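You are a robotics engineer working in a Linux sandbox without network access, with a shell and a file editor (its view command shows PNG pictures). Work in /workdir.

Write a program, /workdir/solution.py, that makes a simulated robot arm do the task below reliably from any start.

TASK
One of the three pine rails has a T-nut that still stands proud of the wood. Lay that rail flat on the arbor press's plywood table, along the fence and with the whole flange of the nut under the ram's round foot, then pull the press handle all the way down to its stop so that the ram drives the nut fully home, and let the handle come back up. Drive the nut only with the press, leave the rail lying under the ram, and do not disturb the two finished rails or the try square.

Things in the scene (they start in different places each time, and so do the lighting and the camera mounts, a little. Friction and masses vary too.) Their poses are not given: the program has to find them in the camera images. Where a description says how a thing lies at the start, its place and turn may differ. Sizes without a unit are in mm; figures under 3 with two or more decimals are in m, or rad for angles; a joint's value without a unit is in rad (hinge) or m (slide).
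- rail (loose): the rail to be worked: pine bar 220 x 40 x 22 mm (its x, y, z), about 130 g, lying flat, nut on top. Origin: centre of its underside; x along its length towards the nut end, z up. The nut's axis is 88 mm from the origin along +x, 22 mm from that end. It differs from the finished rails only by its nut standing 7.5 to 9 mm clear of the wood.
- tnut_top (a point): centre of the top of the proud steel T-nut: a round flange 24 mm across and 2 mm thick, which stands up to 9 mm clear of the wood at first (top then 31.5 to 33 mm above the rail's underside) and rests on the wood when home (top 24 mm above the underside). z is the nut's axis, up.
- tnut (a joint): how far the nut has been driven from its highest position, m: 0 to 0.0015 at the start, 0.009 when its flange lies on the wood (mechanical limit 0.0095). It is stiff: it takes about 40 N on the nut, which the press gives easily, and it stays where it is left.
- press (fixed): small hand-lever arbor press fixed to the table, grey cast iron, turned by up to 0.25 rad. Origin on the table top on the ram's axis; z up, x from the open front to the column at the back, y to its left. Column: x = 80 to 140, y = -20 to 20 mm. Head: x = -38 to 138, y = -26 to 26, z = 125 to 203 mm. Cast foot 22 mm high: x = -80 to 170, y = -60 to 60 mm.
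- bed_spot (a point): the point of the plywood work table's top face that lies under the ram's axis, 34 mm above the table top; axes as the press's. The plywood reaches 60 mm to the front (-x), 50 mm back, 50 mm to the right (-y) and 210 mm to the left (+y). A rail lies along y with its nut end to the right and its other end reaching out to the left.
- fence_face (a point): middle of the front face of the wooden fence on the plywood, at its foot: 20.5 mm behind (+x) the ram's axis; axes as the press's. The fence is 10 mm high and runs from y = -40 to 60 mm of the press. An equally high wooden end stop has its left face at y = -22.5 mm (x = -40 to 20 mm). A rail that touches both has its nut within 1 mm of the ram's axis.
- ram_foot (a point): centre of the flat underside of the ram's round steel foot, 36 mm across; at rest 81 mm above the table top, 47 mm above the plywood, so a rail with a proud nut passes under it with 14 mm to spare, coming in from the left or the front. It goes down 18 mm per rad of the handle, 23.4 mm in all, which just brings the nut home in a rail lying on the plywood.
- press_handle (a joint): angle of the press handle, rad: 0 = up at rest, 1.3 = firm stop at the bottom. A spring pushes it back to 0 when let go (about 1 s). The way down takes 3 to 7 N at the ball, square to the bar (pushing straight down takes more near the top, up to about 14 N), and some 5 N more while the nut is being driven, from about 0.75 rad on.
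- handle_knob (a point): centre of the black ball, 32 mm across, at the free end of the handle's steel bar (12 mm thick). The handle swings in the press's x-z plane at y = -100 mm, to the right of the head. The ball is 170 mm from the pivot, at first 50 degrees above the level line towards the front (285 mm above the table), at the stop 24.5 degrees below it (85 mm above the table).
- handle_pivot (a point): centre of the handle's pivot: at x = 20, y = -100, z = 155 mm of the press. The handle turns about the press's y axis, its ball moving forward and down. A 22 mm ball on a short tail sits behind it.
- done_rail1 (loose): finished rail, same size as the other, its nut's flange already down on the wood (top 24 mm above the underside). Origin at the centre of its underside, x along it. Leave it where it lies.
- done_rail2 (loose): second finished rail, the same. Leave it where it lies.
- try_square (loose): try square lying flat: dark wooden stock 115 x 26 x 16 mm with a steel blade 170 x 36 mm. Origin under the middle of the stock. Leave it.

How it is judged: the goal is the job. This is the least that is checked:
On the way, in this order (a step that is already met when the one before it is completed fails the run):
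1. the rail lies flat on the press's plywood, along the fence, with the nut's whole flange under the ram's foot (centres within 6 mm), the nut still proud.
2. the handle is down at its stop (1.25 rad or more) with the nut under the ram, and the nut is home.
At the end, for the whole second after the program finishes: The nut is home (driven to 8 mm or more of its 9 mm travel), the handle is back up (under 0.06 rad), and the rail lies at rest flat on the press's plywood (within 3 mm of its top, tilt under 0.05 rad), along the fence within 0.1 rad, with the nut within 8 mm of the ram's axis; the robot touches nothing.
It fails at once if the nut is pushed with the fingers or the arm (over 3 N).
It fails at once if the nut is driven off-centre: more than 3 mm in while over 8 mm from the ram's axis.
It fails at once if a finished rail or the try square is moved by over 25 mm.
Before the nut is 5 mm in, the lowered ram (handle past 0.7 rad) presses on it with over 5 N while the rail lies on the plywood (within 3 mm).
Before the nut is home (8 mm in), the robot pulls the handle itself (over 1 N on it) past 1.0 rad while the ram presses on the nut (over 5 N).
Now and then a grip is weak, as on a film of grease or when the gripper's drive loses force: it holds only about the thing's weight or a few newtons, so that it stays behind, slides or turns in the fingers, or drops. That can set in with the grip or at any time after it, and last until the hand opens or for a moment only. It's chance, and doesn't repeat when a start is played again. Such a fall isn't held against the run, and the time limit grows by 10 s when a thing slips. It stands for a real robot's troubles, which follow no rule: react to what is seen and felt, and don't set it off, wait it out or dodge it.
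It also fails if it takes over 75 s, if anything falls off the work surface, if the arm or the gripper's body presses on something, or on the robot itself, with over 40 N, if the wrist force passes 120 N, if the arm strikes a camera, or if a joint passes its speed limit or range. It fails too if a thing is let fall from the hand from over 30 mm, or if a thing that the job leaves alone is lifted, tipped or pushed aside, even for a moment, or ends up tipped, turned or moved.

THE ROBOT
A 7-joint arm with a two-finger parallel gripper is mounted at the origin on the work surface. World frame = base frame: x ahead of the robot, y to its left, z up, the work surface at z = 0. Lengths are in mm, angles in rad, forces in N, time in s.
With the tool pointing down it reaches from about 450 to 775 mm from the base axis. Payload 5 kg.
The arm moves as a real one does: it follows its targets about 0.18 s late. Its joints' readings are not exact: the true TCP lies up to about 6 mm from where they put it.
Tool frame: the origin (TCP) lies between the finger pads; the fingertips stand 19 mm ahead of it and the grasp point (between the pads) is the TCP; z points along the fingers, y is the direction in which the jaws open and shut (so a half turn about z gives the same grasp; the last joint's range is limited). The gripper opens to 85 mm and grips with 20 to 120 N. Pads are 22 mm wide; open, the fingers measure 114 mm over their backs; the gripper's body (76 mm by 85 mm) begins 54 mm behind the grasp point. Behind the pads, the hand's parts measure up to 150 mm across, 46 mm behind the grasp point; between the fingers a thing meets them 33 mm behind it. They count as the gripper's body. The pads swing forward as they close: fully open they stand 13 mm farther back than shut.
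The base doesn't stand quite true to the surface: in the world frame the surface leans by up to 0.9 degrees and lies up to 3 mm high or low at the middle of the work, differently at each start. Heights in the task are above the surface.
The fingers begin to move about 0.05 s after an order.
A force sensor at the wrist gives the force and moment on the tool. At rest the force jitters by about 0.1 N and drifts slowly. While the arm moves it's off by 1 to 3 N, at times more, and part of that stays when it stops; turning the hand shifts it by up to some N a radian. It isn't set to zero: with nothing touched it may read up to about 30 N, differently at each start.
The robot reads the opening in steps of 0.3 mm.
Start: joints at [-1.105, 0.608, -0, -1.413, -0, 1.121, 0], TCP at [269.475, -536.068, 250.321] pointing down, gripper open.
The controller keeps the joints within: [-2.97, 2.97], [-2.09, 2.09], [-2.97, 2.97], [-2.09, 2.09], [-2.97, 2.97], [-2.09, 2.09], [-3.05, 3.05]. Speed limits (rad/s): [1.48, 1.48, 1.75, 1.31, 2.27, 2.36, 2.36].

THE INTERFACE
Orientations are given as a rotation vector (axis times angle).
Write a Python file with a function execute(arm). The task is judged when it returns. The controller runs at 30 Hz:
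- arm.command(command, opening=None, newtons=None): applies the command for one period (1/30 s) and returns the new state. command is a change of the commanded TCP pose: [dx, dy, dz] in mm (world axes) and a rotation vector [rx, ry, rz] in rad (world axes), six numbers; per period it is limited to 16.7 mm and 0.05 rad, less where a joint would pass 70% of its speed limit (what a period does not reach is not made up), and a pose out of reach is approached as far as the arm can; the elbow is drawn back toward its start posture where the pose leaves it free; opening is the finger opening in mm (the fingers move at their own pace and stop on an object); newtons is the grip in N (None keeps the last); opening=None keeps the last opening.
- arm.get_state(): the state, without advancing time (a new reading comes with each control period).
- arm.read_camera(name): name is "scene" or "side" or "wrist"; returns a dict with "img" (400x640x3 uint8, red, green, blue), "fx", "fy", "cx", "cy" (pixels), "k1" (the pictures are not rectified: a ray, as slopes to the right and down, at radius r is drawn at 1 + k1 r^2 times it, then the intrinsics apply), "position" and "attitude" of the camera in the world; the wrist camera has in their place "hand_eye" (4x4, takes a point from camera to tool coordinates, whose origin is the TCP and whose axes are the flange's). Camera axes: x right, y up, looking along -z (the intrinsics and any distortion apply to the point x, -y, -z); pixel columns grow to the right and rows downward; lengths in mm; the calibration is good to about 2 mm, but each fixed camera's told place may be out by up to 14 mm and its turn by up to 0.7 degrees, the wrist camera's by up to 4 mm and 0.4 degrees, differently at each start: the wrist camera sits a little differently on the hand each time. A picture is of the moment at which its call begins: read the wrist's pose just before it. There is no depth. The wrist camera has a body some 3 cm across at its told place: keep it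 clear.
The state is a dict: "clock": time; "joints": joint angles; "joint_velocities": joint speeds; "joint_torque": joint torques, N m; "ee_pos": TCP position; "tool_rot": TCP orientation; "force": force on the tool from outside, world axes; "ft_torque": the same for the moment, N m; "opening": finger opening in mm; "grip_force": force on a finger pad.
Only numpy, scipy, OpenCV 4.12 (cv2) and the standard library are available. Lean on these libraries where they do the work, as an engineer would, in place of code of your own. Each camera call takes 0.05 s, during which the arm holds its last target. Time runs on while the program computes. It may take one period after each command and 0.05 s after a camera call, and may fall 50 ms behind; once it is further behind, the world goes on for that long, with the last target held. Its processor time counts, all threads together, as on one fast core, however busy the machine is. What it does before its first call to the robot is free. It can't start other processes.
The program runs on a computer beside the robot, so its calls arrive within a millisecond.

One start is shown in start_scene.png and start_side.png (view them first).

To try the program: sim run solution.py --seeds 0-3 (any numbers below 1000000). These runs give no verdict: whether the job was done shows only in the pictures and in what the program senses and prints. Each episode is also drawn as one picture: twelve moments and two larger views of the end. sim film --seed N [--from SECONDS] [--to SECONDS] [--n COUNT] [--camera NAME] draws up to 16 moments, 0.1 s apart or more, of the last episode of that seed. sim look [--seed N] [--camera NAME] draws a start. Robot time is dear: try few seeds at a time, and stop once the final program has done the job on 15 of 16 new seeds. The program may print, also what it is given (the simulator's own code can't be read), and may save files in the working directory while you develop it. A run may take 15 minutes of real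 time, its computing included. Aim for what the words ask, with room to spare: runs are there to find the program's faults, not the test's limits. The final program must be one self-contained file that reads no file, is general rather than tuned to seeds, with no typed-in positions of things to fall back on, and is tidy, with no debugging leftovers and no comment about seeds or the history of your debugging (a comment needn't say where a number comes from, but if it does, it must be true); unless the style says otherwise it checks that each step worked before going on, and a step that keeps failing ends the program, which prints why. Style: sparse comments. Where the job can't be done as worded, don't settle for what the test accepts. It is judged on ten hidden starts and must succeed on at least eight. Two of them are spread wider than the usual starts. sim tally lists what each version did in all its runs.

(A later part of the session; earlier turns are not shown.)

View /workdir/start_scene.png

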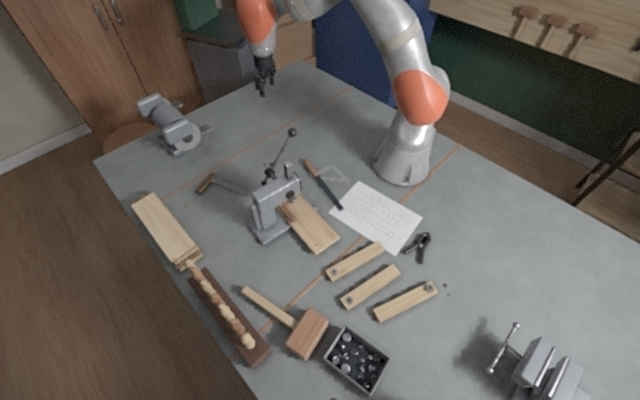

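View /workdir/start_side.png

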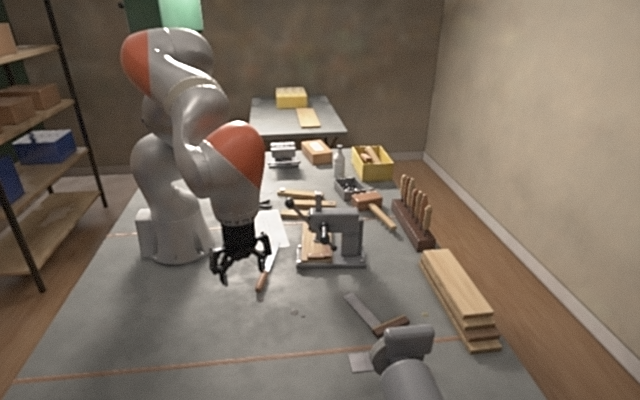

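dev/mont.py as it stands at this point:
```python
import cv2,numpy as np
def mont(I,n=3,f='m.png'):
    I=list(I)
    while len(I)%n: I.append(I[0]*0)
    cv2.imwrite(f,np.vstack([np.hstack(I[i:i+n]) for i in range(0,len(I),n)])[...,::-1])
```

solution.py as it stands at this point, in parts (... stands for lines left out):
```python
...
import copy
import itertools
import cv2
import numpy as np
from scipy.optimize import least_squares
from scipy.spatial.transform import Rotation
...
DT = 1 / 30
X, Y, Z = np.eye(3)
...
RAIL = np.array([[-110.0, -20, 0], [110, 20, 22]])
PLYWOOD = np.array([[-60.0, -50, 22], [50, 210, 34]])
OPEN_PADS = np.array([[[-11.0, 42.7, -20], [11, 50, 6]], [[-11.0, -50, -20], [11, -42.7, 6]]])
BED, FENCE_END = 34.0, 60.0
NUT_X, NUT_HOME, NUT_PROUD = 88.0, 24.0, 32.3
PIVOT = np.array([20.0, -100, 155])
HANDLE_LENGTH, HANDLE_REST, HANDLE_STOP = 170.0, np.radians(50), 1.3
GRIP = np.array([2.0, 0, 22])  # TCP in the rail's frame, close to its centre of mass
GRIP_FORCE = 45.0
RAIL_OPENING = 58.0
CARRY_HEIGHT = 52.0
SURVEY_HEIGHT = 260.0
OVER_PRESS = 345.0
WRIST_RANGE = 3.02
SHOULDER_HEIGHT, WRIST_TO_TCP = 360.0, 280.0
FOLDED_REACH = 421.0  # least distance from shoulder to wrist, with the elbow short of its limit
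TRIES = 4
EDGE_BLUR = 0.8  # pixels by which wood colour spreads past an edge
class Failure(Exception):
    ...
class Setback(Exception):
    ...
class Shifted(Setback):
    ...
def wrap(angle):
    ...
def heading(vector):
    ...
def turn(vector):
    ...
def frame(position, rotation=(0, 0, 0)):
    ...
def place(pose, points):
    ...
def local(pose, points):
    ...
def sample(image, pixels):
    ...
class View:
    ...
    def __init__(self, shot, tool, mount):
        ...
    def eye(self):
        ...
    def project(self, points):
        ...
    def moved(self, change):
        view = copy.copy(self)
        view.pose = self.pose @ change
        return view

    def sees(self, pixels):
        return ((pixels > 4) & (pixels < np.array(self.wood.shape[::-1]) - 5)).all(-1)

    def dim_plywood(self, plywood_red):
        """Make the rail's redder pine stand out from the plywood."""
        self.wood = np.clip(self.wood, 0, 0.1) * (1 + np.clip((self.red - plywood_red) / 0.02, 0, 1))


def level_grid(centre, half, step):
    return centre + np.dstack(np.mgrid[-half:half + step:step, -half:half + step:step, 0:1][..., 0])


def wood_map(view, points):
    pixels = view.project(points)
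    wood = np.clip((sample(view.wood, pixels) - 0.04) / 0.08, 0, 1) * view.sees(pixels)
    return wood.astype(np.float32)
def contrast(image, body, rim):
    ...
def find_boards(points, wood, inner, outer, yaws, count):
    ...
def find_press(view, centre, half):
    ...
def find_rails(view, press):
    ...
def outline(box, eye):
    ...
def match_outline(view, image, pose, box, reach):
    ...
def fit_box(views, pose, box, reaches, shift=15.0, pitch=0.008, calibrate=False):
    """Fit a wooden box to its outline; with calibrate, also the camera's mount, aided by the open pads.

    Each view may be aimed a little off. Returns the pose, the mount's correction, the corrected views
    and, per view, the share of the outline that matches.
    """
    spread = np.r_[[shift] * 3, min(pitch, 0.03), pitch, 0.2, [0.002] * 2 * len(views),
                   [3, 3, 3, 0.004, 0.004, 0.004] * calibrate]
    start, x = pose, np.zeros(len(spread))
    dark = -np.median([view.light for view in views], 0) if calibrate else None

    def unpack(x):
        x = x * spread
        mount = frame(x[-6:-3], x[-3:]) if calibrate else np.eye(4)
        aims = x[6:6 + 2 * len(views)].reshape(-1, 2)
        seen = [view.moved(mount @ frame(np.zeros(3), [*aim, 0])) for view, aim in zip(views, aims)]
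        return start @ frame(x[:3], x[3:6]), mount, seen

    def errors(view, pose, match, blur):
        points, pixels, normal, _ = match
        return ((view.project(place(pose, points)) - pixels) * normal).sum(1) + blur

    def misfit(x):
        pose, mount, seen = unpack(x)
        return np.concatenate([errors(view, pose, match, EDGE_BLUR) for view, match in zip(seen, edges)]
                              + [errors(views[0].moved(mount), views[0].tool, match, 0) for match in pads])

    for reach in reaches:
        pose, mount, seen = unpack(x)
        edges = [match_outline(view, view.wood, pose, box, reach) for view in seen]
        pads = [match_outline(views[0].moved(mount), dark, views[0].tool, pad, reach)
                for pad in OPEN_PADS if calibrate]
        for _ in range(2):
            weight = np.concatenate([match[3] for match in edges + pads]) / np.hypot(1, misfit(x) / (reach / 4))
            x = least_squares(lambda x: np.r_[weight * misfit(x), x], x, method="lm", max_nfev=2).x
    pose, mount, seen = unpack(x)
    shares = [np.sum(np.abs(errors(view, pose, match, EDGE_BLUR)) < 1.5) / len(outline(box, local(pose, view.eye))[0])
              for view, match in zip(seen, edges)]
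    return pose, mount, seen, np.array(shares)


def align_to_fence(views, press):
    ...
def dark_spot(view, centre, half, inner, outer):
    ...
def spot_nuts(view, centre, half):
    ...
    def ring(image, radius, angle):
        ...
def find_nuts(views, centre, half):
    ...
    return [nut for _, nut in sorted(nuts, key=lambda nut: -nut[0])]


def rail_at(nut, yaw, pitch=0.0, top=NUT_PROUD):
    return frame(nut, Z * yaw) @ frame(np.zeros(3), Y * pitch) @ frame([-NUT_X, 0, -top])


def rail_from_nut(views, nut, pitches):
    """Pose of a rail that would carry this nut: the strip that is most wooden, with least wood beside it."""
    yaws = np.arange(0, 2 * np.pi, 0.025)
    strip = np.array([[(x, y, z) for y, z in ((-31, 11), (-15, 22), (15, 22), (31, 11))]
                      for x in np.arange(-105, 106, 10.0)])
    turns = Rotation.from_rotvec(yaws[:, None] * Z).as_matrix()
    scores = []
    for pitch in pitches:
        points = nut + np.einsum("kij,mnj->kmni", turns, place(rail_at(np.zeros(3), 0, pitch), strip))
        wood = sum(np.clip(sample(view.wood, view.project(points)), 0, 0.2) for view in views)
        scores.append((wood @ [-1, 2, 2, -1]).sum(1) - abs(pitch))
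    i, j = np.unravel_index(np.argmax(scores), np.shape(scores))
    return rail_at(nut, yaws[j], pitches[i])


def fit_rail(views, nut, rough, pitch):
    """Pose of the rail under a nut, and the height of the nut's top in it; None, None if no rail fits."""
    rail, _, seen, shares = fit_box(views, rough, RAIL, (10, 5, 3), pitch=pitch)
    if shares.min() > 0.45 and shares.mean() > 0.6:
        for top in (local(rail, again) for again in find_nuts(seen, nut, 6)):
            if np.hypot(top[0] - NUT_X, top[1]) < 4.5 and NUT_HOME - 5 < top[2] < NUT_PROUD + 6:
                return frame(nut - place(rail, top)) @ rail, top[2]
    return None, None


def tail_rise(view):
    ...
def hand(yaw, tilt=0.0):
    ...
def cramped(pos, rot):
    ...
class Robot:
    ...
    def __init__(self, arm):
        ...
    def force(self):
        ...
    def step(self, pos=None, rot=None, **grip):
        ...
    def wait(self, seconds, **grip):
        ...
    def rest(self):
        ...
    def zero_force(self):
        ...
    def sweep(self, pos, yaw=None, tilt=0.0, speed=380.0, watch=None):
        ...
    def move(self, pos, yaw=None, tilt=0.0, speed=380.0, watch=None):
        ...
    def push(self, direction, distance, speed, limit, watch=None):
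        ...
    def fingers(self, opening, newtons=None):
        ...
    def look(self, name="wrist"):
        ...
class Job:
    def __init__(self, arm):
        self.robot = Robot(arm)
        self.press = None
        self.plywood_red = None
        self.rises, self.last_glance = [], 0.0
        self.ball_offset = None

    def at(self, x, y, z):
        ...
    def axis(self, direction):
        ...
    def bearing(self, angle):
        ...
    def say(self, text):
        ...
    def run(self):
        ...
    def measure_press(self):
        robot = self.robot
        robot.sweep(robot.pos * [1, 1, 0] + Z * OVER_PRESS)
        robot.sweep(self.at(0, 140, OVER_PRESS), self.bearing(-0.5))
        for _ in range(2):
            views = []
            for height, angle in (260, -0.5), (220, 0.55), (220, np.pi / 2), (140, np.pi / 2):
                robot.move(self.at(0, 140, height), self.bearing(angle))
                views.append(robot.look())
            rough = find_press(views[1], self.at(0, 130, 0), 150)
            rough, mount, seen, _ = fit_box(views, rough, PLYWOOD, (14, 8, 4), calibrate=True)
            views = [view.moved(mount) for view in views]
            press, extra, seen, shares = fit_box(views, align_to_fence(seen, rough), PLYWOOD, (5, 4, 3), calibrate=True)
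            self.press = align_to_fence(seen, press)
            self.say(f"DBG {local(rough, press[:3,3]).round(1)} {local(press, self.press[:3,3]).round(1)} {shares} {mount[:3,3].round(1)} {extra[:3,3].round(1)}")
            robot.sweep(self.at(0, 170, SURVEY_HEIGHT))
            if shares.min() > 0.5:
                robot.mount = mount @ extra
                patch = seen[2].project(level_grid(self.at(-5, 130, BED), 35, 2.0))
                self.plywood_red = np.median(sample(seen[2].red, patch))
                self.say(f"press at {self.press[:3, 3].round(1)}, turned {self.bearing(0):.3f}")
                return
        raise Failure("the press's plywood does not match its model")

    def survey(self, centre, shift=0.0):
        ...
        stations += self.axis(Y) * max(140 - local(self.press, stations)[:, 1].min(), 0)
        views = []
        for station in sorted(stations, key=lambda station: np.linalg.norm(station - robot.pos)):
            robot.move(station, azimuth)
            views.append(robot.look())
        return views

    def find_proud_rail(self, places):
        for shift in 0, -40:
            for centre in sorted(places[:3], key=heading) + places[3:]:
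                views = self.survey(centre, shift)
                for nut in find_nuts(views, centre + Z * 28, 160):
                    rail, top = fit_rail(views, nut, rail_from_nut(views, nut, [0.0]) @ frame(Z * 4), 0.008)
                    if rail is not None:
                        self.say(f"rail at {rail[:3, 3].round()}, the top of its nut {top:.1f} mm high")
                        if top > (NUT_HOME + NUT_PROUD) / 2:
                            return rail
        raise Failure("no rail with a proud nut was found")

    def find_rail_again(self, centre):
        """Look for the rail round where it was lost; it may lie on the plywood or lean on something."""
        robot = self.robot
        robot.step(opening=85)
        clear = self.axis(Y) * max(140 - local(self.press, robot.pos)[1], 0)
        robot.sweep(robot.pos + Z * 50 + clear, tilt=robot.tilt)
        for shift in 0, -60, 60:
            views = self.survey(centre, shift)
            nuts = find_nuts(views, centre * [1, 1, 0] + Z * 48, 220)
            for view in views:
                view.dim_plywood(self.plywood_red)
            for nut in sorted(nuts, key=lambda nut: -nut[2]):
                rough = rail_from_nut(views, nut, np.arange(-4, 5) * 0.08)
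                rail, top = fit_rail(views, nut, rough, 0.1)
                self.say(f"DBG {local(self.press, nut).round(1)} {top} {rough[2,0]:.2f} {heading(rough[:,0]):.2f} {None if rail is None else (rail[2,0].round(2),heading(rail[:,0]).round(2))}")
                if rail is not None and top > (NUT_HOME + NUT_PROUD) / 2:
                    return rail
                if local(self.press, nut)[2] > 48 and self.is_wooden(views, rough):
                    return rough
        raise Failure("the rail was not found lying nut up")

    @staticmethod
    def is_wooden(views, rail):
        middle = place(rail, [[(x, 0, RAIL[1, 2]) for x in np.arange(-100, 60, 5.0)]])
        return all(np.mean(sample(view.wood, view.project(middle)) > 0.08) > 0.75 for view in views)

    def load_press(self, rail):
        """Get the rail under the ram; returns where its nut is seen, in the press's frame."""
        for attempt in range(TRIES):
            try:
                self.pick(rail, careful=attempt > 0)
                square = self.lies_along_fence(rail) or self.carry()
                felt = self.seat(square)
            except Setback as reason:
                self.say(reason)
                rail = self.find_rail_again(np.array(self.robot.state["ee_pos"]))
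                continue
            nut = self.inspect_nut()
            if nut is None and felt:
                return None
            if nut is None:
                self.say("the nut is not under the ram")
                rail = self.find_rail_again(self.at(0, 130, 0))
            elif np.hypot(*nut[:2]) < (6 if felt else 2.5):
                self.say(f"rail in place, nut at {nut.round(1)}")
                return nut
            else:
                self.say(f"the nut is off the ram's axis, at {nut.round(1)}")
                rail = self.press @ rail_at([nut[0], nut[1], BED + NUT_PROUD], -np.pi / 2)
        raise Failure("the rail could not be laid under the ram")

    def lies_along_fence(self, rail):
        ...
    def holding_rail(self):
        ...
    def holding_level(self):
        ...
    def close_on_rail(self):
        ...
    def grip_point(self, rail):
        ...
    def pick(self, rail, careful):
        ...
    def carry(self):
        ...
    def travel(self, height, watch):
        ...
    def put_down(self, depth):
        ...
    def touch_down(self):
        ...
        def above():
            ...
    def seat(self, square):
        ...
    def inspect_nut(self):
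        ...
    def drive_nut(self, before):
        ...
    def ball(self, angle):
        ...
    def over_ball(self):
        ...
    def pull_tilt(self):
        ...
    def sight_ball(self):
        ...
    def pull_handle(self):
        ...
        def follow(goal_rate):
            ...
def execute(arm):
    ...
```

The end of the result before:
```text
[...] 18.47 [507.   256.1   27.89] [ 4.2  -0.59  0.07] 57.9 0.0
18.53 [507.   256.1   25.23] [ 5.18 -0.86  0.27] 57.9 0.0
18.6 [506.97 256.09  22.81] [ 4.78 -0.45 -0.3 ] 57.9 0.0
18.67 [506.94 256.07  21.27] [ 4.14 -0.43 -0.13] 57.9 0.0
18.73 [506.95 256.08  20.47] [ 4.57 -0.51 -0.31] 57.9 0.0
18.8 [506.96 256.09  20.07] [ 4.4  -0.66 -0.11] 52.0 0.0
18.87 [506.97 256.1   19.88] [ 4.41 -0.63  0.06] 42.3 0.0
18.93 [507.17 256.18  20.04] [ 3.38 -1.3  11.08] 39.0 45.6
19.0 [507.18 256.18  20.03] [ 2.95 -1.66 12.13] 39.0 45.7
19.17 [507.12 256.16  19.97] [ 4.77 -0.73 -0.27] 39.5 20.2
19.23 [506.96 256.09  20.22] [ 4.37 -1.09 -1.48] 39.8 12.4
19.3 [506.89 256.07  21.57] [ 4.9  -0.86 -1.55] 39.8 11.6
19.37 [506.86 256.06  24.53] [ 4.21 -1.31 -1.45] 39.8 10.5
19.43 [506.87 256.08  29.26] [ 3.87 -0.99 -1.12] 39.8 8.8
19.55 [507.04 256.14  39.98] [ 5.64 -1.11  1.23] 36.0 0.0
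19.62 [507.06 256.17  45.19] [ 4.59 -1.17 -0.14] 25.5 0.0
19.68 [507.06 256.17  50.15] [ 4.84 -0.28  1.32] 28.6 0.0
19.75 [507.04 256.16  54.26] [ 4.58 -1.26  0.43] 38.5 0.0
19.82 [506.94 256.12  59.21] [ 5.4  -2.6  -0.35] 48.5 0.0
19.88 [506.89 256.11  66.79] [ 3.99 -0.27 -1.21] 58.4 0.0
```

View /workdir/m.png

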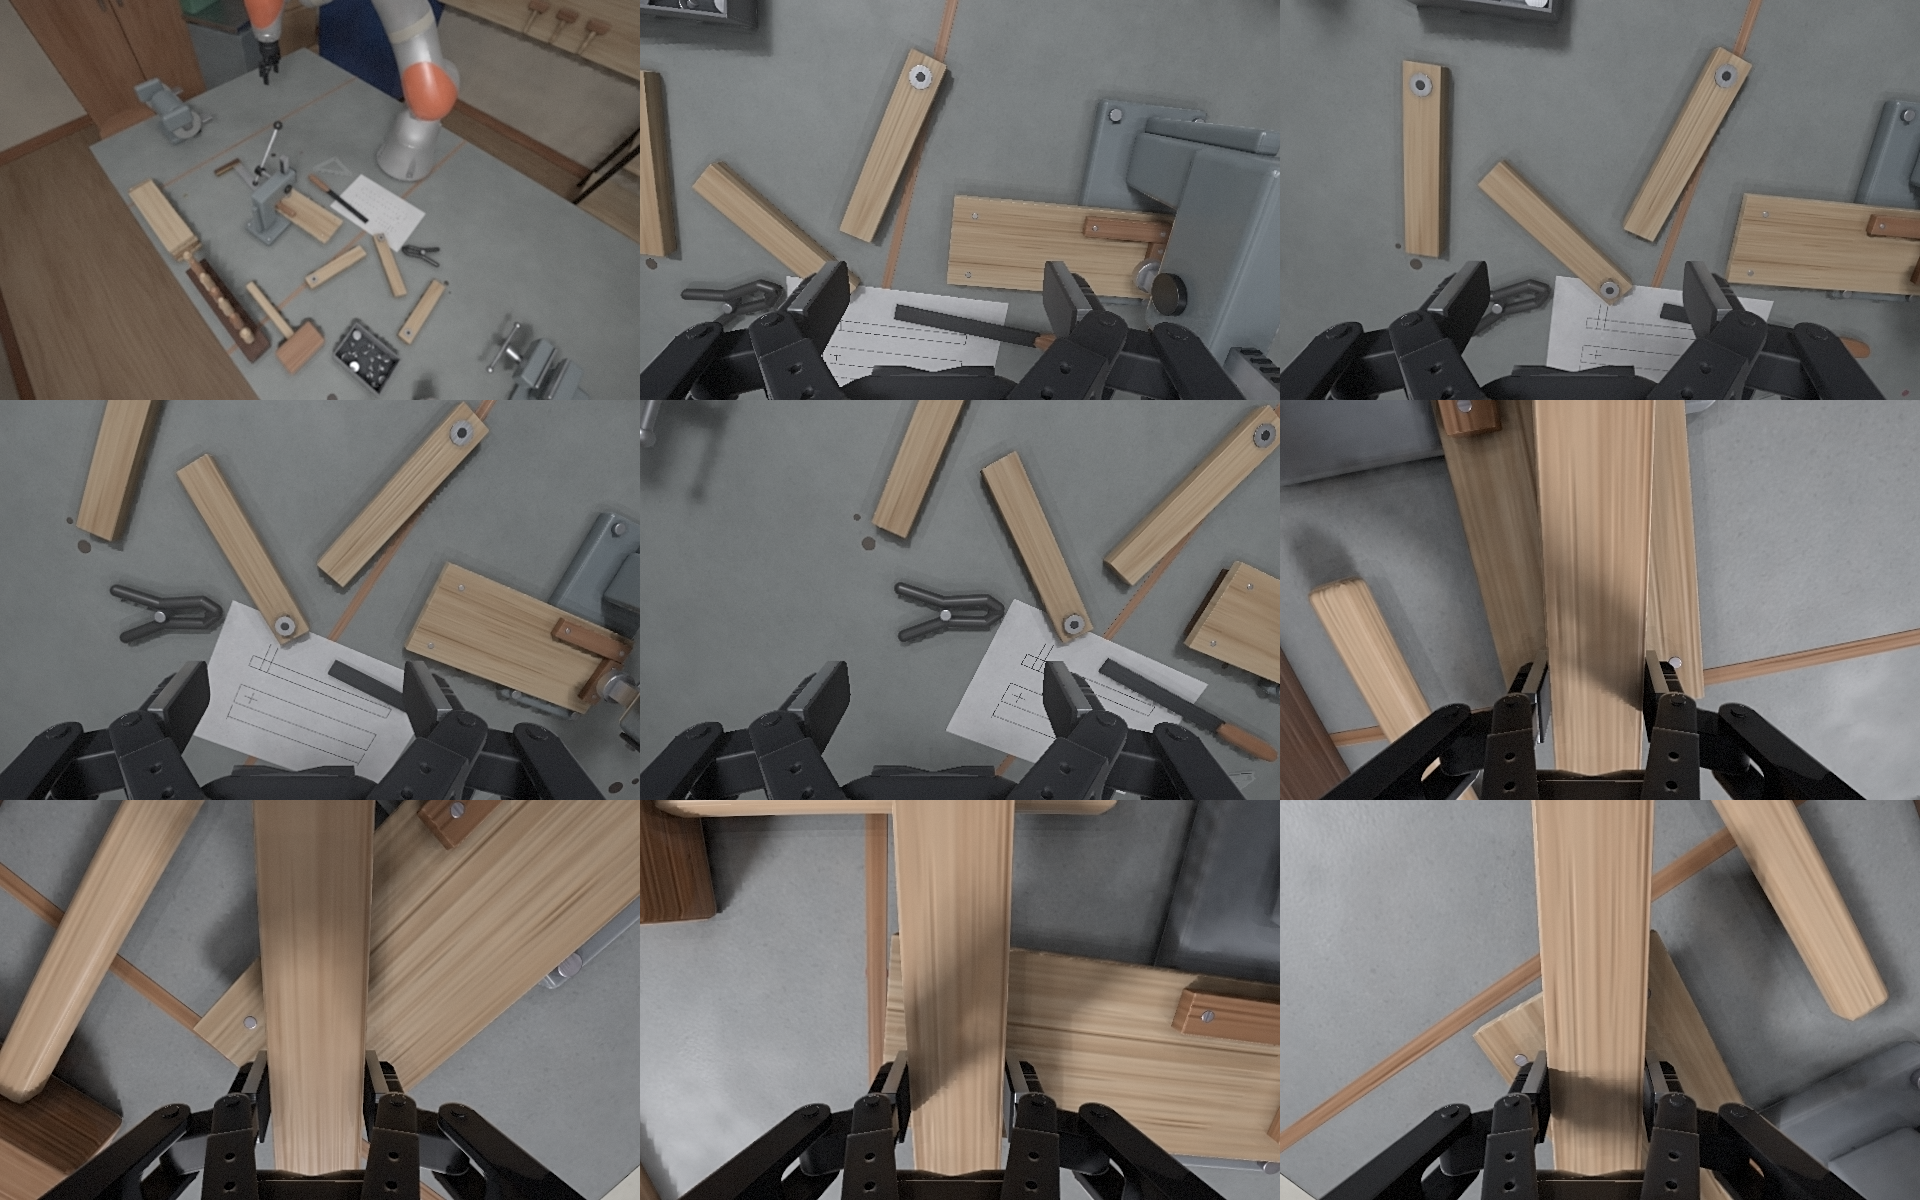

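```bash
cd /workdir; cat > dev/t15.py <<'E'
import sys,pickle,time,glob;sys.path[:0]=['dev','.']
from solution import *
from mont import *
np.set_printoptions(precision=3,suppress=True,linewidth=220)
d=pickle.load(open('data/r_7808.pkl','rb'));S=d['shots']
V=[View(c,frame(s['ee_pos'],s['tool_rot']),d['mount']) for n,s,c in S]
I=[]
for k,n in ((5,np.array([653.14,126.74,22.12])),(7,np.array([385.97,177.92,32.9]))):
  vs=V[k:k+2];r0=rail_from_nut(vs,n,[0])@frame(Z*4)
  r,_,sv,sh=fit_box(vs,r0,RAIL,(10,5,3));print(heading(r0[:,0]),heading(r[:,0]),sh)
  for v in sv:
    c=v.project(place(r,[0,0,11]));o=np.maximum(c-[110,110],0).astype(int)
    src=cv2.cvtColor(np.clip(v.wood*700+30,0,255).astype('u1'),cv2.COLOR_GRAY2RGB)
    im=cv2.resize(src[o[1]:o[1]+220,o[0]:o[0]+220],None,fx=4,fy=4,interpolation=cv2.INTER_CUBIC)
    b=match_outline(v,v.wood,r,RAIL,3)[1]
    for p in v.project(place(r,outline(RAIL,local(r,v.eye))[0])): cv2.circle(im,tuple(((p-o+.5)*4).astype(int)),1,(255,0,0))
    for p in b: cv2.circle(im,tuple(((p-o+.5)*4).astype(int)),1,(0,255,0))
    I.append(im)
mont(I,2)
for f in glob.glob('data/r_*.pkl'):
  d=pickle.load(open(f,'rb'));P=d['press']
  c=[x for x in d['shots'] if abs(turn(x[1]['tool_rot'])[2,2]+np.cos(.55))<.01]
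  n,s,c=c[0];v=View(c,frame(s['ee_pos'],s['tool_rot']),d['mount'])
  o=[]
  for x,z in ((0,56),(-42,34)):
    px=v.project(place(P,[[(x+dx,y,z) for dx in range(-10,11)] for y in range(70,150,3)]))
    o+=[[np.median(sample(i,px)) for i in (v.red,v.wood,v.light)]]
  print(f,np.array(o[0]),np.array(o[0])-o[1])
E
python3 dev/t15.py
```

View /workdir/m.png

```text
-0.033185307179586475 -0.05879733646582774 [0.27 0.27]
-2.1081853071795864 -2.1143732206093477 [0.592 0.948]
data/r_18090.pkl [0.076 0.194 6.111] [ 0.03   0.028 -0.118]
data/r_7808.pkl [0.06  0.158 6.195] [0.005 0.009 0.037]
data/r_28081.pkl [0.072 0.19  6.224] [ 0.002  0.019 -0.016]
data/r_11636.pkl [0.072 0.197 6.137] [ 0.013  0.033 -0.075]
data/r_28215.pkl [0.077 0.18  6.14 ] [ 0.033  0.035 -0.087]
data/r_14465.pkl [0.065 0.177 6.151] [ 0.029  0.027 -0.077]
data/r_14403.pkl [0.057 0.158 6.258] [-0.007 -0.01   0.022]
data/r_8056.pkl [0.077 0.202 6.144] [0.025 0.027 0.037]
data/r_17646.pkl [0.078 0.177 6.194] [0.007 0.007 0.053]
data/r_16627.pkl [0.077 0.188 6.172] [0.026 0.027 0.061]
data/r_27217.pkl [0.077 0.193 6.248] [ 0.02   0.033 -0.019]
data/r_11920.pkl [0.059 0.177 6.188] [ 0.016  0.024 -0.034]
data/r_13557.pkl [0.069 0.173 6.306] [0.022 0.019 0.333]
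data/r_4642.pkl [0.064 0.179 6.182] [0.015 0.021 0.047]
data/r_12461.pkl [0.065 0.16  6.143] [0.009 0.014 0.008]
data/r_14161.pkl [0.079 0.175 6.121] [ 0.037  0.037 -0.117]
data/r_16224.pkl [0.069 0.181 6.231] [0.012 0.011 0.005]
```

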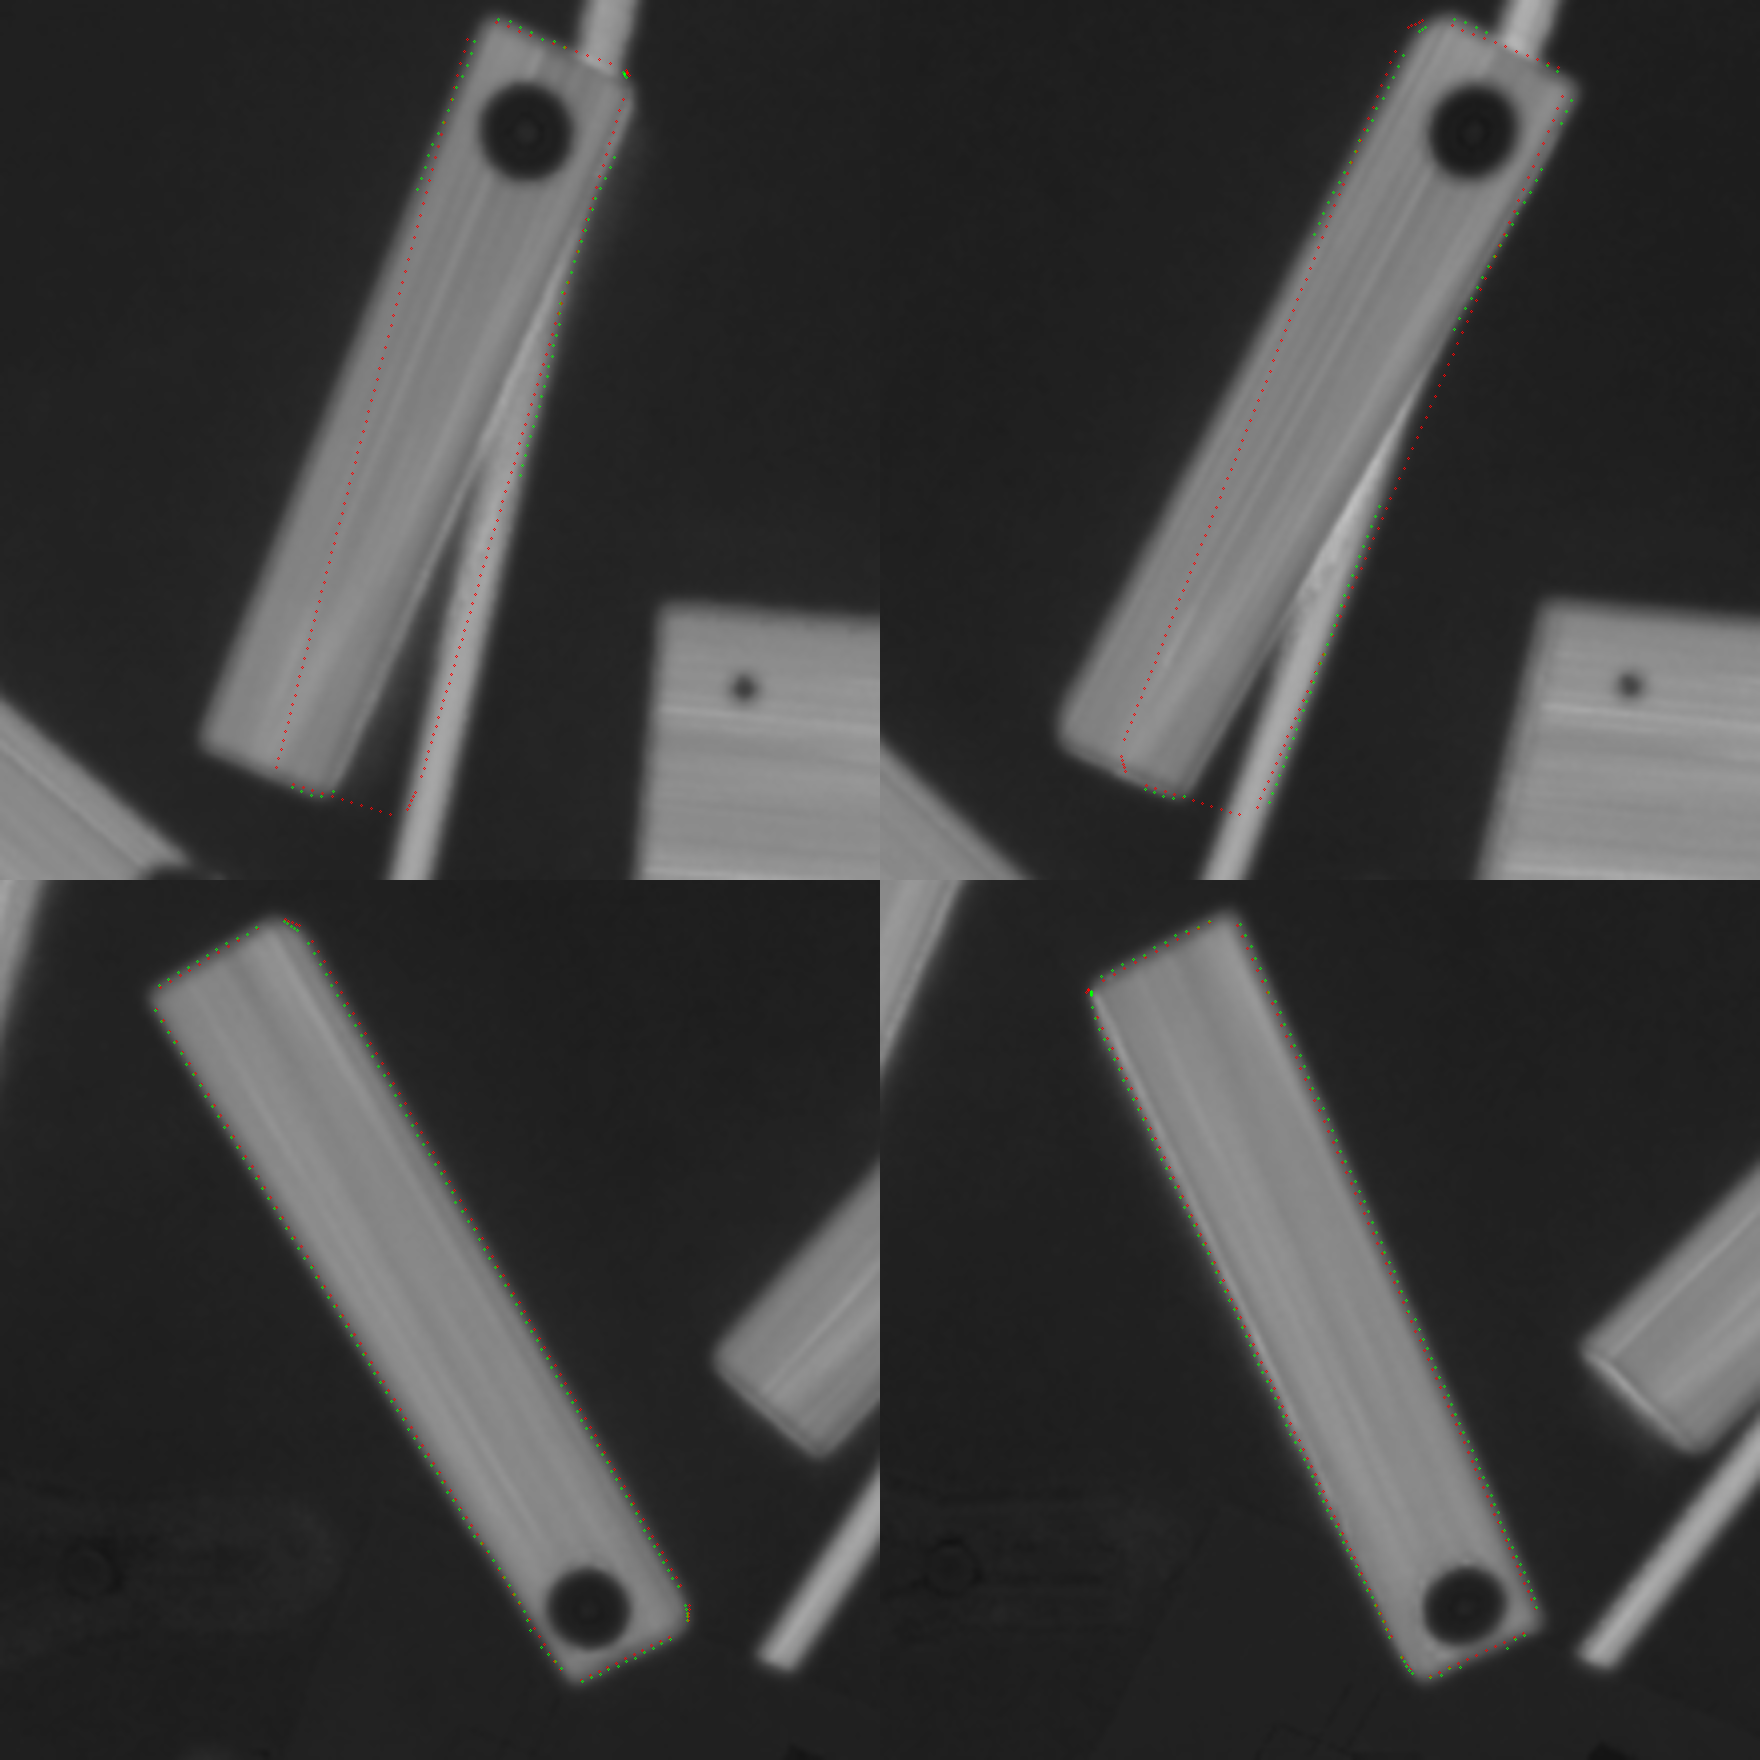

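```bash
cd /workdir; python3 - <<'E'
exec(open('dev/ed.py').read())
between('''
    def dim_plywood''','''

def level_grid''','')
between('def rail_from_nut','def fit_rail','''def rail_from_nut(views, nut, pitches=(0.0,), top=NUT_PROUD):
    """Rough pose of the rail under a nut: of the all-wooden strips that start there, the one with the best edges."""
    yaws = np.arange(0, 2 * np.pi, 0.02)
    spins = np.array([frame(nut, Z * yaw) for yaw in yaws])
    poses = np.concatenate([spins @ rail_at(np.zeros(3), 0, pitch, top) for pitch in pitches])

    def pixels(view, points):
        world = np.einsum("kij,nj->kni", poses[:, :3, :3], points.reshape(-1, 3)) + poses[:, None, :3, 3]
        return view.project(world).reshape(len(poses), *points.shape[:-1], 2)

    xs = np.linspace(-102, 68, 18)
    face = np.array([(x, y, 22) for x in xs for y in (-14, -5, 5, 14)])
    wooden = np.mean([np.clip(sample(view.wood, pixels(view, face)) / 0.1, 0, 1).mean(1) for view in views], 0)
    keep = wooden > 0.88 * wooden.max()
    poses, score = poses[keep], wooden[keep]
    edges = np.array([[[[(x, side * y, z) for y in (15, 17.5, 20, 22.5, 25)] for x in xs]
                       for z in (0, 22)] for side in (-1, 1)])
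    for view in views:
        across = pixels(view, edges)
        light, wood = (sample(image, across).reshape(-1, 2, 2, 3, 6, 5).mean(4) for image in (view.light, view.wood))
        fall = np.abs(light[..., :-2] - light[..., 2:]) + 3 * np.maximum(wood[..., :-2] - wood[..., 2:], 0)
        score += np.tanh(fall / 0.2).mean(3).max((2, 3)).mean(1)
    best = np.argmax(score - 0.3 * np.abs(poses[:, 2, 0]))
    return poses[best] if wooden.max() > 0.75 else None


''')
sub('''    rail, _, seen, shares = fit_box(views, rough, RAIL, (10, 5, 3), pitch=pitch)
    if shares.min() > 0.45 and shares.mean() > 0.6:''','''    if rough is None:
        return None, None
    rail, _, seen, shares = fit_box(views, rough, RAIL, (7, 5, 3), pitch=pitch)
    if shares.min() > 0.35 and shares.mean() > 0.45:''')
sub('EDGE_BLUR)) < 1.5)','EDGE_BLUR)) < 1.8)')
sub('rail_from_nut(views, nut, [0.0]) @ frame(Z * 4), 0.008','rail_from_nut(views, nut, top=NUT_EITHER), 0.008')
sub('''                        if top > (NUT_HOME + NUT_PROUD) / 2:''','''                        if top > NUT_EITHER:''')
sub('PIVOT = ','NUT_EITHER = (NUT_HOME + NUT_PROUD) / 2\nPIVOT = ')
between('            nuts = find_nuts(views, centre * [1, 1, 0] + Z * 48','    def load_press','''            nuts = find_nuts(views, centre * [1, 1, 0] + Z * 48, 200)
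            for nut in sorted(nuts, key=lambda nut: -nut[2]):
                x, y, z = local(self.press, nut)
                near_bed = abs(x) < 170 and 0 < y < 330 and z > 50
                flat = near_bed and abs(z - BED - NUT_PROUD) < 5
                rough = rail_from_nut(views, nut, [0.0] if flat else np.arange(-4, 5) * 0.08)
                rail, top = fit_rail(views, nut, rough, 0.008 if flat else 0.1)
                self.say(f"DBG {local(self.press, nut).round(1)} {top} {[None if r is None else (r[2,0].round(2),(heading(r[:,0])-self.bearing(0)).round(2)) for r in (rough, rail)]}")
                if rail is not None and top > NUT_EITHER:
                    return rail
                if rough is not None and near_bed:
                    return rough
        raise Failure("the rail was not found lying nut up")

''')
between('''                patch = seen[2]''','''                self.say(f"press at''','')
sub('        self.plywood_red = None\n','')
save()
E
cat > dev/t16.py <<'E'
import sys,pickle,time,glob;sys.path[:0]=['dev','.']
from solution import *
np.set_printoptions(precision=1,suppress=True,linewidth=220)
for f in sorted(glob.glob('data/r_*.pkl')):
  d=pickle.load(open(f,'rb'));S=d['shots'];P=d['press'];k=5;out=[]
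  mk=lambda L:[View(c,frame(s['ee_pos'],s['tool_rot']),d['mount']) for n,s,c in L]
  while S[k][1]['ee_pos'][2]>200:
    vs=mk(S[k:k+2]);k+=2
    c=(vs[0].tool[:3,3]+vs[1].tool[:3,3])/2*[1,1,0]+Z*28
    for n in find_nuts(vs,c+vs[0].tool[:3,0]*25,160):
      r0=rail_from_nut(vs,n,top=28);r,top=fit_rail(vs,n,r0,.008)
      out.append('x' if r0 is None else 'NOFIT%s'%n if r is None else '%.1f(%.3f)'%(top,wrap(heading(r[:,0])-heading(r0[:,0]))))
  vs=mk([x for x in S if abs(turn(x[1]['tool_rot'])[2,2]+np.cos(.55))<.01][:2])
  n=find_nuts(vs,place(P,[0,15,62]),45)[0];t=time.time();r=rail_from_nut(vs,n);t=time.time()-t
  print(f,out,'press',None if r is None else round(wrap(heading(r[:,0])-heading(-P[:,1])),3),round(t,2))
E
python3 dev/t16.py
```

```text
data/r_11636.pkl ['23.8(0.026)', '32.4(0.001)', '23.8(-0.004)'] press -0.003 0.06
data/r_11920.pkl ['24.5(-0.008)', '34.4(0.019)'] press -0.003 0.04
data/r_12461.pkl ['24.1(0.006)', '32.2(0.012)'] press -0.001 0.06
data/r_13557.pkl ['33.0(-0.008)', '23.8(0.013)'] press -0.007 0.06
data/r_14161.pkl ['30.9(-0.005)', '22.7(-0.006)', '24.6(0.004)'] press -0.019 0.06
data/r_14403.pkl ['23.3(-0.007)', '33.5(-0.009)'] press -0.026 0.06
data/r_14465.pkl ['32.8(0.008)'] press 0.013 0.05
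data/r_16224.pkl ['23.3(0.006)', '32.8(0.007)'] press -0.01 0.06
data/r_16627.pkl ['25.0(0.005)', '26.5(0.008)', 'NOFIT[337.4 277.3 -12.8]', '24.6(0.008)', 'x', '32.9(0.004)', '24.5(0.006)', 'x'] press -0.003 0.05
data/r_17646.pkl ['31.2(-0.005)', '22.7(0.007)'] press -0.009 0.05
data/r_18090.pkl ['33.1(0.003)', '25.7(-0.002)'] press 0.02 0.07
data/r_27217.pkl ['23.3(0.009)', '24.6(0.010)', '35.0(-0.004)', 'x', 'x'] press -0.002 0.07
data/r_28081.pkl ['22.9(-0.051)', '35.2(-0.008)'] press 0.01 0.07
data/r_28215.pkl ['23.9(-0.004)', '25.1(-0.005)', '33.5(-0.002)'] press -0.014 0.07
data/r_4642.pkl ['25.0(-0.002)', '32.9(-0.006)'] press -0.008 0.07
data/r_7808.pkl ['22.3(0.003)', '33.1(-0.011)'] press -0.021 0.06
data/r_8056.pkl ['31.3(0.003)', '22.4(0.013)', 'x'] press -0.018 0.07
```

```bash
cd /workdir; python3 - <<'E'
exec(open('dev/ed.py').read())
between('    def find_proud_rail','    def find_rail_again','''    def find_proud_rail(self, places):
        best, highest = None, NUT_EITHER
        for shift in 0, -40:
            for centre in sorted(places[:3], key=heading) + places[3:]:
                views = self.survey(centre, shift)
                for nut in find_nuts(views, centre + Z * 28, 160):
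                    rail, top = fit_rail(views, nut, rail_from_nut(views, nut, top=NUT_EITHER), 0.008)
                    if rail is not None:
                        self.say(f"rail at {rail[:3, 3].round()}, the top of its nut {top:.1f} mm high")
                        if top > highest:
                            best, highest = rail, top
                if highest > SURELY_PROUD:
                    break
            if best is not None:
                return best
        raise Failure("no rail with a proud nut was found")

''')
sub('NUT_EITHER = (NUT_HOME + NUT_PROUD) / 2\n','NUT_EITHER, SURELY_PROUD = 28.2, 29.5\n')
sub('rail is not None and top > NUT_EITHER','rail is not None and top > SURELY_PROUD')
save()
E
cat > dev/fault.py <<'E'

_cmd=_Rec.command
def _fc(s,c,**k):
    t=s.a.get_state()['clock']
    if not hasattr(s,'closes'): s.closes=[];s.want=85;s.fired=None
    if k.get('opening') is not None:
        if k['opening']==0 and s.want!=0: s.closes.append(t)
        s.want=k['opening']
    pick=int(abs(s.shots[0][1]['force']).sum()*1000)%len(FAULTS)
    kind,val=FAULTS[pick]
    j=_jobs[0]
    if s.fired is None and s.want==0 and j.press is not None:
        p=local(j.press,s.a.get_state()['ee_pos'])
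        if (kind=='y' and len(s.closes)==1 and p[2]>65 and p[1]<val) or (kind=='t' and t>s.closes[0]+val) or (kind=='b' and p[1]<-50 and p[2]<val):
            s.fired=t;print('FAULT',kind,val,round(t,1),p.round())
    if s.fired is not None and t<s.fired+.3: k['opening']=46
    elif s.fired is not None and t<s.fired+.4: k['opening']=s.want
    return _cmd(s,c,**k)
_Rec.command=_fc
E
mk(){ (cat solution.py dev/harness.py; echo "FAULTS=$1"; cat dev/fault.py) > dev/run.py; }
mk "[('y',176),('y',230),('t',4.2),('y',300),('y',205)]"; sim run dev/run.py --seeds 15,5,13,14,17,18 | grep -v -e 'DBG ball' -e 'DBG grip' -e 'DBG fence'
```

```text
seed 15: ran (59.49 s, 0.99 s of it while the program computed)
  peaks (forces smoothed over 0.04 s; joint_speed as a share of its limit): {'wrist_N': 32.39, 'joint_speed': 0.67}
  printed:
      8.1 s  DBG [-0.1  0.5 -1. ] [0. 0. 0.] [0.74590164 0.76229508 0.86885246 0.70491803] [ 3.4  0.8 -3.1] [-0.1  1.1 -0.6]
      9.0 s  press at [ 524.6 -153.5   -5.2], turned 0.168
     12.0 s  rail at [566. 142.  -1.], the top of its nut 22.9 mm high
     14.2 s  rail at [431. 253.  -1.], the top of its nut 34.2 mm high
     15.9 s  DBG close [-1.4 -0.2 -1.4] [0.86585366] -0.002
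    FAULT y 300 20.0 [  2. 275.  74.]
     20.4 s  DBG [2. 2. 2. 1. 1. 1. 0.]
     20.4 s  the rail slipped out of the fingers
     23.5 s  DBG [-55.9 165.1  72.1] 35.01531180123709 [(np.float64(0.08), np.float64(-2.29)), (np.float64(0.08), np.float64(-2.29))]
     25.6 s  DBG close [-1.7  0.7 -0.4] [0.41463415] 0.006
     31.0 s  DBG [ 0. -2.  1.]
     33.7 s  DBG down [ -3.8 134.7  55.2]
     37.3 s  DBG stop True [ 0.  85.8 56.7]
     41.3 s  DBG [0.67622951 0.81147541] [[ 0.2  1.3 67.9]]
     41.3 s  rail in place, nut at [ 0.2  1.3 67.9]
     49.7 s  handle at its stop (1.33 rad)
     58.0 s  DBG [0.68442623 0.81147541] [[ 0.3  1.6 60. ]]
     58.0 s  the nut went in by 7.8 mm
    saved 7808
seed 5: ran (72.28 s, 0.92 s of it while the program computed)
  peaks (forces smoothed over 0.04 s; joint_speed as a share of its limit): {'wrist_N': 27.71, 'joint_speed': 0.68}
  printed:
      7.7 s  DBG [-0.1  0.1  0.1] [-0.   0.5  0. ] [0.74590164 0.80327869 0.90983607 0.70081967] [-0.7 -1.3 -0.1] [ 0.1  0.7 -0.2]
      8.6 s  press at [ 585.5 -239.3   -2.1], turned -0.106
     11.5 s  rail at [404. 181.   5.], the top of its nut 22.0 mm high
     11.5 s  rail at [564. 190.   0.], the top of its nut 33.8 mm high
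     14.0 s  DBG close [-0.6 -2.   0.1] [0.77439024] 0.003
    FAULT y 300 18.0 [-18. 288.  74.]
     18.5 s  DBG [ 0. -1. -3. -3. -3.]
     18.5 s  the rail slipped out of the fingers
     21.8 s  DBG [-21.5 324.5  37.3] 27.218923341585604 [(np.float64(-0.08), np.float64(1.79)), (np.float64(-0.14), np.float64(1.79))]
     24.1 s  DBG [-22.  325.2  36.6] 29.689969623849993 [(np.float64(-0.24), np.float64(1.83)), (np.float64(-0.23), np.float64(1.8))]
     26.5 s  DBG close [-0.  -1.5 -2.6] [0.47560976] -0.003
     34.0 s  DBG [ 0. -5. -5. -5. -5.]
     36.5 s  DBG down [ -3.9 134.8  56.8]
     41.1 s  DBG stop False [ 0.8 79.8 58.3]
     45.1 s  DBG [0.56557377 0.79918033] [[ 0.5 -3.1 65.6]]
     45.1 s  the nut is off the ram's axis, at [ 0.5 -3.1 65.6]
     47.2 s  DBG close [0. 0. 0.] [0.] 0.000
     51.8 s  DBG down [-4.  92.  56.3]
     54.6 s  DBG stop True [ 1.  85.6 57.8]
     58.7 s  DBG [0.56557377 0.79098361] [[ 0.3 -4.4 64.9]]
     58.7 s  rail in place, nut at [ 0.3 -4.4 64.9]
     67.1 s  handle at its stop (1.33 rad)
     70.9 s  handle pulled to its stop and back up; no time left to look at the nut
    saved 14403
seed 13: ran (64.88 s, 0.56 s of it while the program computed)
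  peaks (forces smoothed over 0.04 s; joint_speed as a share of its limit): {'wrist_N': 42.35, 'joint_speed': 0.68}
  printed:
      7.7 s  DBG [-0.1 -0.1  0. ] [0. 0. 0.] [0.75819672 0.83606557 0.91393443 0.73360656] [-1.8  2.9 -2.9] [-0.   0.4 -0.1]
      8.5 s  press at [ 592.6 -273.1   -4.2], turned -0.022
     11.5 s  rail at [437. 250.   3.], the top of its nut 23.1 mm high
     11.5 s  rail at [611. 247.  -2.], the top of its nut 35.8 mm high
     13.9 s  DBG close [-2.3  1.  -0.6] [0.82926829] 0.002
    FAULT y 230 18.5 [ 11. 228.  74.]
     19.1 s  the rail moved in the fingers
     20.0 s  DBG [ -1.  -1.  -1.  -1.  -1.  -1.  -1. -15. -16.]
     22.4 s  DBG down [ -3.9 160.   74.4]
     22.4 s  taking a fresh grip on the plywood
     29.1 s  DBG stop False [-0.7 80.  57.5]
     33.2 s  DBG [0.71311475 0.74590164] [[ 1.9  6.5 66.9]]
     33.2 s  the nut is off the ram's axis, at [ 1.9  6.5 66.9]
     35.2 s  DBG close [-2.6  0.8  0.7] [0.07926829] -0.014
     39.8 s  DBG down [-4.  92.5 56.3]
     42.7 s  DBG stop True [ 0.9 85.3 57.8]
     46.7 s  DBG [0.72131148 0.75819672] [[ 0.9 -1.7 66.7]]
     46.7 s  rail in place, nut at [ 0.9 -1.7 66.7]
     55.1 s  handle at its stop (1.33 rad)
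     63.5 s  DBG [0.70491803 0.75819672] [[ 1.2 -0.9 57.9]]
     63.5 s  the nut went in by 8.8 mm
    saved 28081
seed 14: ran (58.91 s, 0.78 s of it while the program computed)
  peaks (forces smoothed over 0.04 s; joint_speed as a share of its limit): {'wrist_N': 48.46, 'joint_speed': 0.68}
  printed:
      7.8 s  DBG [ 0.1 -0.1 -0.2] [ 0.   0.5 -0. ] [0.75409836 0.7704918  0.90983607 0.68032787] [-1.2  1.8 -0.9] [-0.3 -0.3 -0.1]
      8.7 s  press at [ 554.8 -276.1   -0.8], turned -0.012
     11.7 s  rail at [629.  57.   2.], the top of its nut 24.1 mm high
     13.9 s  rail at [522. 199.  -1.], the top of its nut 32.2 mm high
     15.7 s  DBG close [ 2.4 -1.5 -2. ] [0.87804878] 0.001
    FAULT y 230 20.1 [  1. 223.  74.]
     20.6 s  DBG [ 0.  0. -0.  0. -1.]
     20.6 s  the rail slipped out of the fingers
     23.4 s  DBG [-88.5 184.   68.7] 33.31168061962471 [(np.float64(0.0), np.float64(3.03)), (np.float64(-0.0), np.float64(3.03))]
     25.1 s  DBG close [ 1.6 -1.1 -2.4] [0.46341463] 0.001
     31.0 s  DBG [ 0. -3. -3. -2. -3. -3. -3.]
     33.4 s  DBG down [ -4.  135.   57.9]
     36.7 s  DBG stop True [ 0.7 88.6 59.4]
     40.7 s  DBG [0.69262295 0.64344262] [[ 1.6  1.3 68.1]]
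     40.7 s  rail in place, nut at [ 1.6  1.3 68.1]
     49.1 s  handle at its stop (1.33 rad)
     57.5 s  DBG [0.69262295 0.64754098] [[ 1.9  1.4 59.2]]
     57.5 s  the nut went in by 8.9 mm
    saved 12461
seed 17: ran (60.52 s, 1.1 s of it while the program computed)
  peaks (forces smoothed over 0.04 s; joint_speed as a share of its limit): {'wrist_N': 75.26, 'joint_speed': 0.68}
  printed:
      7.7 s  DBG [-0.4 -0.1 -0. ] [0. 0. 0.] [0.75409836 0.87295082 0.89344262 0.72540984] [ 1.   1.6 -4.2] [ 0.  -0.1 -0.1]
      8.6 s  press at [ 496.5 -297.6   -3.5], turned -0.069
     11.7 s  rail at [568.  65.   4.], the top of its nut 23.0 mm high
     11.7 s  rail at [468. 279.   8.], the top of its nut 29.4 mm high
     14.0 s  rail at [468. 280.   4.], the top of its nut 33.3 mm high
     15.9 s  DBG close [-1.5 -0.3 -1.6] [0.87195122] 0.003
    FAULT y 300 20.5 [ 10. 294.  74.]
     21.0 s  DBG [ -2.  -2.  -2.  -2.  -2.  -2. -25.]
     21.0 s  the rail slipped out of the fingers
     24.5 s  DBG [-20.9 151.8  85.3] None [(np.float64(0.16), np.float64(-1.69)), None]
     27.0 s  DBG close [ 0.  -0.5 -0.9] [0.22560976] 0.012
     31.9 s  DBG [-15. -15. -16. -17. -17. -18.]
     33.9 s  DBG down [ -3.9 134.9  66.4]
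     33.9 s  taking a fresh grip on the plywood
     38.5 s  DBG stop True [-0.2 87.8 57.5]
     42.4 s  DBG [0.66393443 0.72540984] [[ 1.2 -2.6 66.7]]
     42.4 s  rail in place, nut at [ 1.2 -2.6 66.7]
     50.9 s  handle at its stop (1.33 rad)
     59.2 s  DBG [0.67213115 0.71721311] [[ 0.8  0.  59.1]]
     59.2 s  the nut went in by 7.7 mm
    saved 17073
seed 18: ran (60.13 s, 0.8 s of it while the program computed)
  peaks (forces smoothed over 0.04 s; joint_speed as a share of its limit): {'wrist_N': 113.15, 'joint_speed': 0.68}
  printed:
      8.0 s  DBG [-0.   0.1 -0.5] [ 0.  -0.7  0. ] [0.76229508 0.80737705 0.87295082 0.70901639] [-0.4  2.8 -3. ] [-0.2  0.  -0.3]
      8.9 s  press at [ 592.1 -149.2    2. ], turned -0.210
     11.7 s  rail at [519. 237.   1.], the top of its nut 26.3 mm high
     11.7 s  rail at [555. 145.   4.], the top of its nut 23.9 mm high
     13.9 s  rail at [519. 236.   3.], the top of its nut 24.1 mm high
     13.9 s  rail at [555. 145.   3.], the top of its nut 25.7 mm high
     13.9 s  rail at [495. 424.   3.], the top of its nut 32.6 mm high
     15.8 s  DBG close [-1.8  1.8 -2.4] [0.90243902] -0.002
     21.3 s  DBG [-0. -0. -0. -1. -1. -0. -1. -1.  0.  0.]
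    FAULT t 4.2 21.7 [ -5. 160.  74.]
     22.9 s  the rail slipped out of the fingers
     26.7 s  DBG [-4.3 61.  69.6] None [(np.float64(0.0), np.float64(-1.59)), None]
     29.1 s  DBG close [ 0.  -0.1 -2.3] [0.15853659] 0.025
     33.3 s  DBG down [ -4.  135.   59.2]
     37.8 s  DBG stop False [ 0.  80.  60.7]
     41.9 s  DBG [0.57377049 0.80327869] [[ 0.3 -0.1 67.9]
     [ 0.8  3.8 58.5]]
     41.9 s  rail in place, nut at [ 0.3 -0.1 67.9]
     50.4 s  handle at its stop (1.33 rad)
     58.8 s  DBG [0.57786885 0.79508197] [[ 0.8 -0.1 58.7]]
     58.8 s  the nut went in by 9.2 mm
    saved 13777
seed 5 drawn, picture: /workdir/pics/film_36_5.png
seed 13 drawn, picture: /workdir/pics/film_36_13.png
seed 14 drawn, picture: /workdir/pics/film_36_14.png
seed 15 drawn, picture: /workdir/pics/film_36_15.png
seed 17 drawn, picture: /workdir/pics/film_36_17.png
seed 18 drawn, picture: /workdir/pics/film_36_18.png
6 run
```

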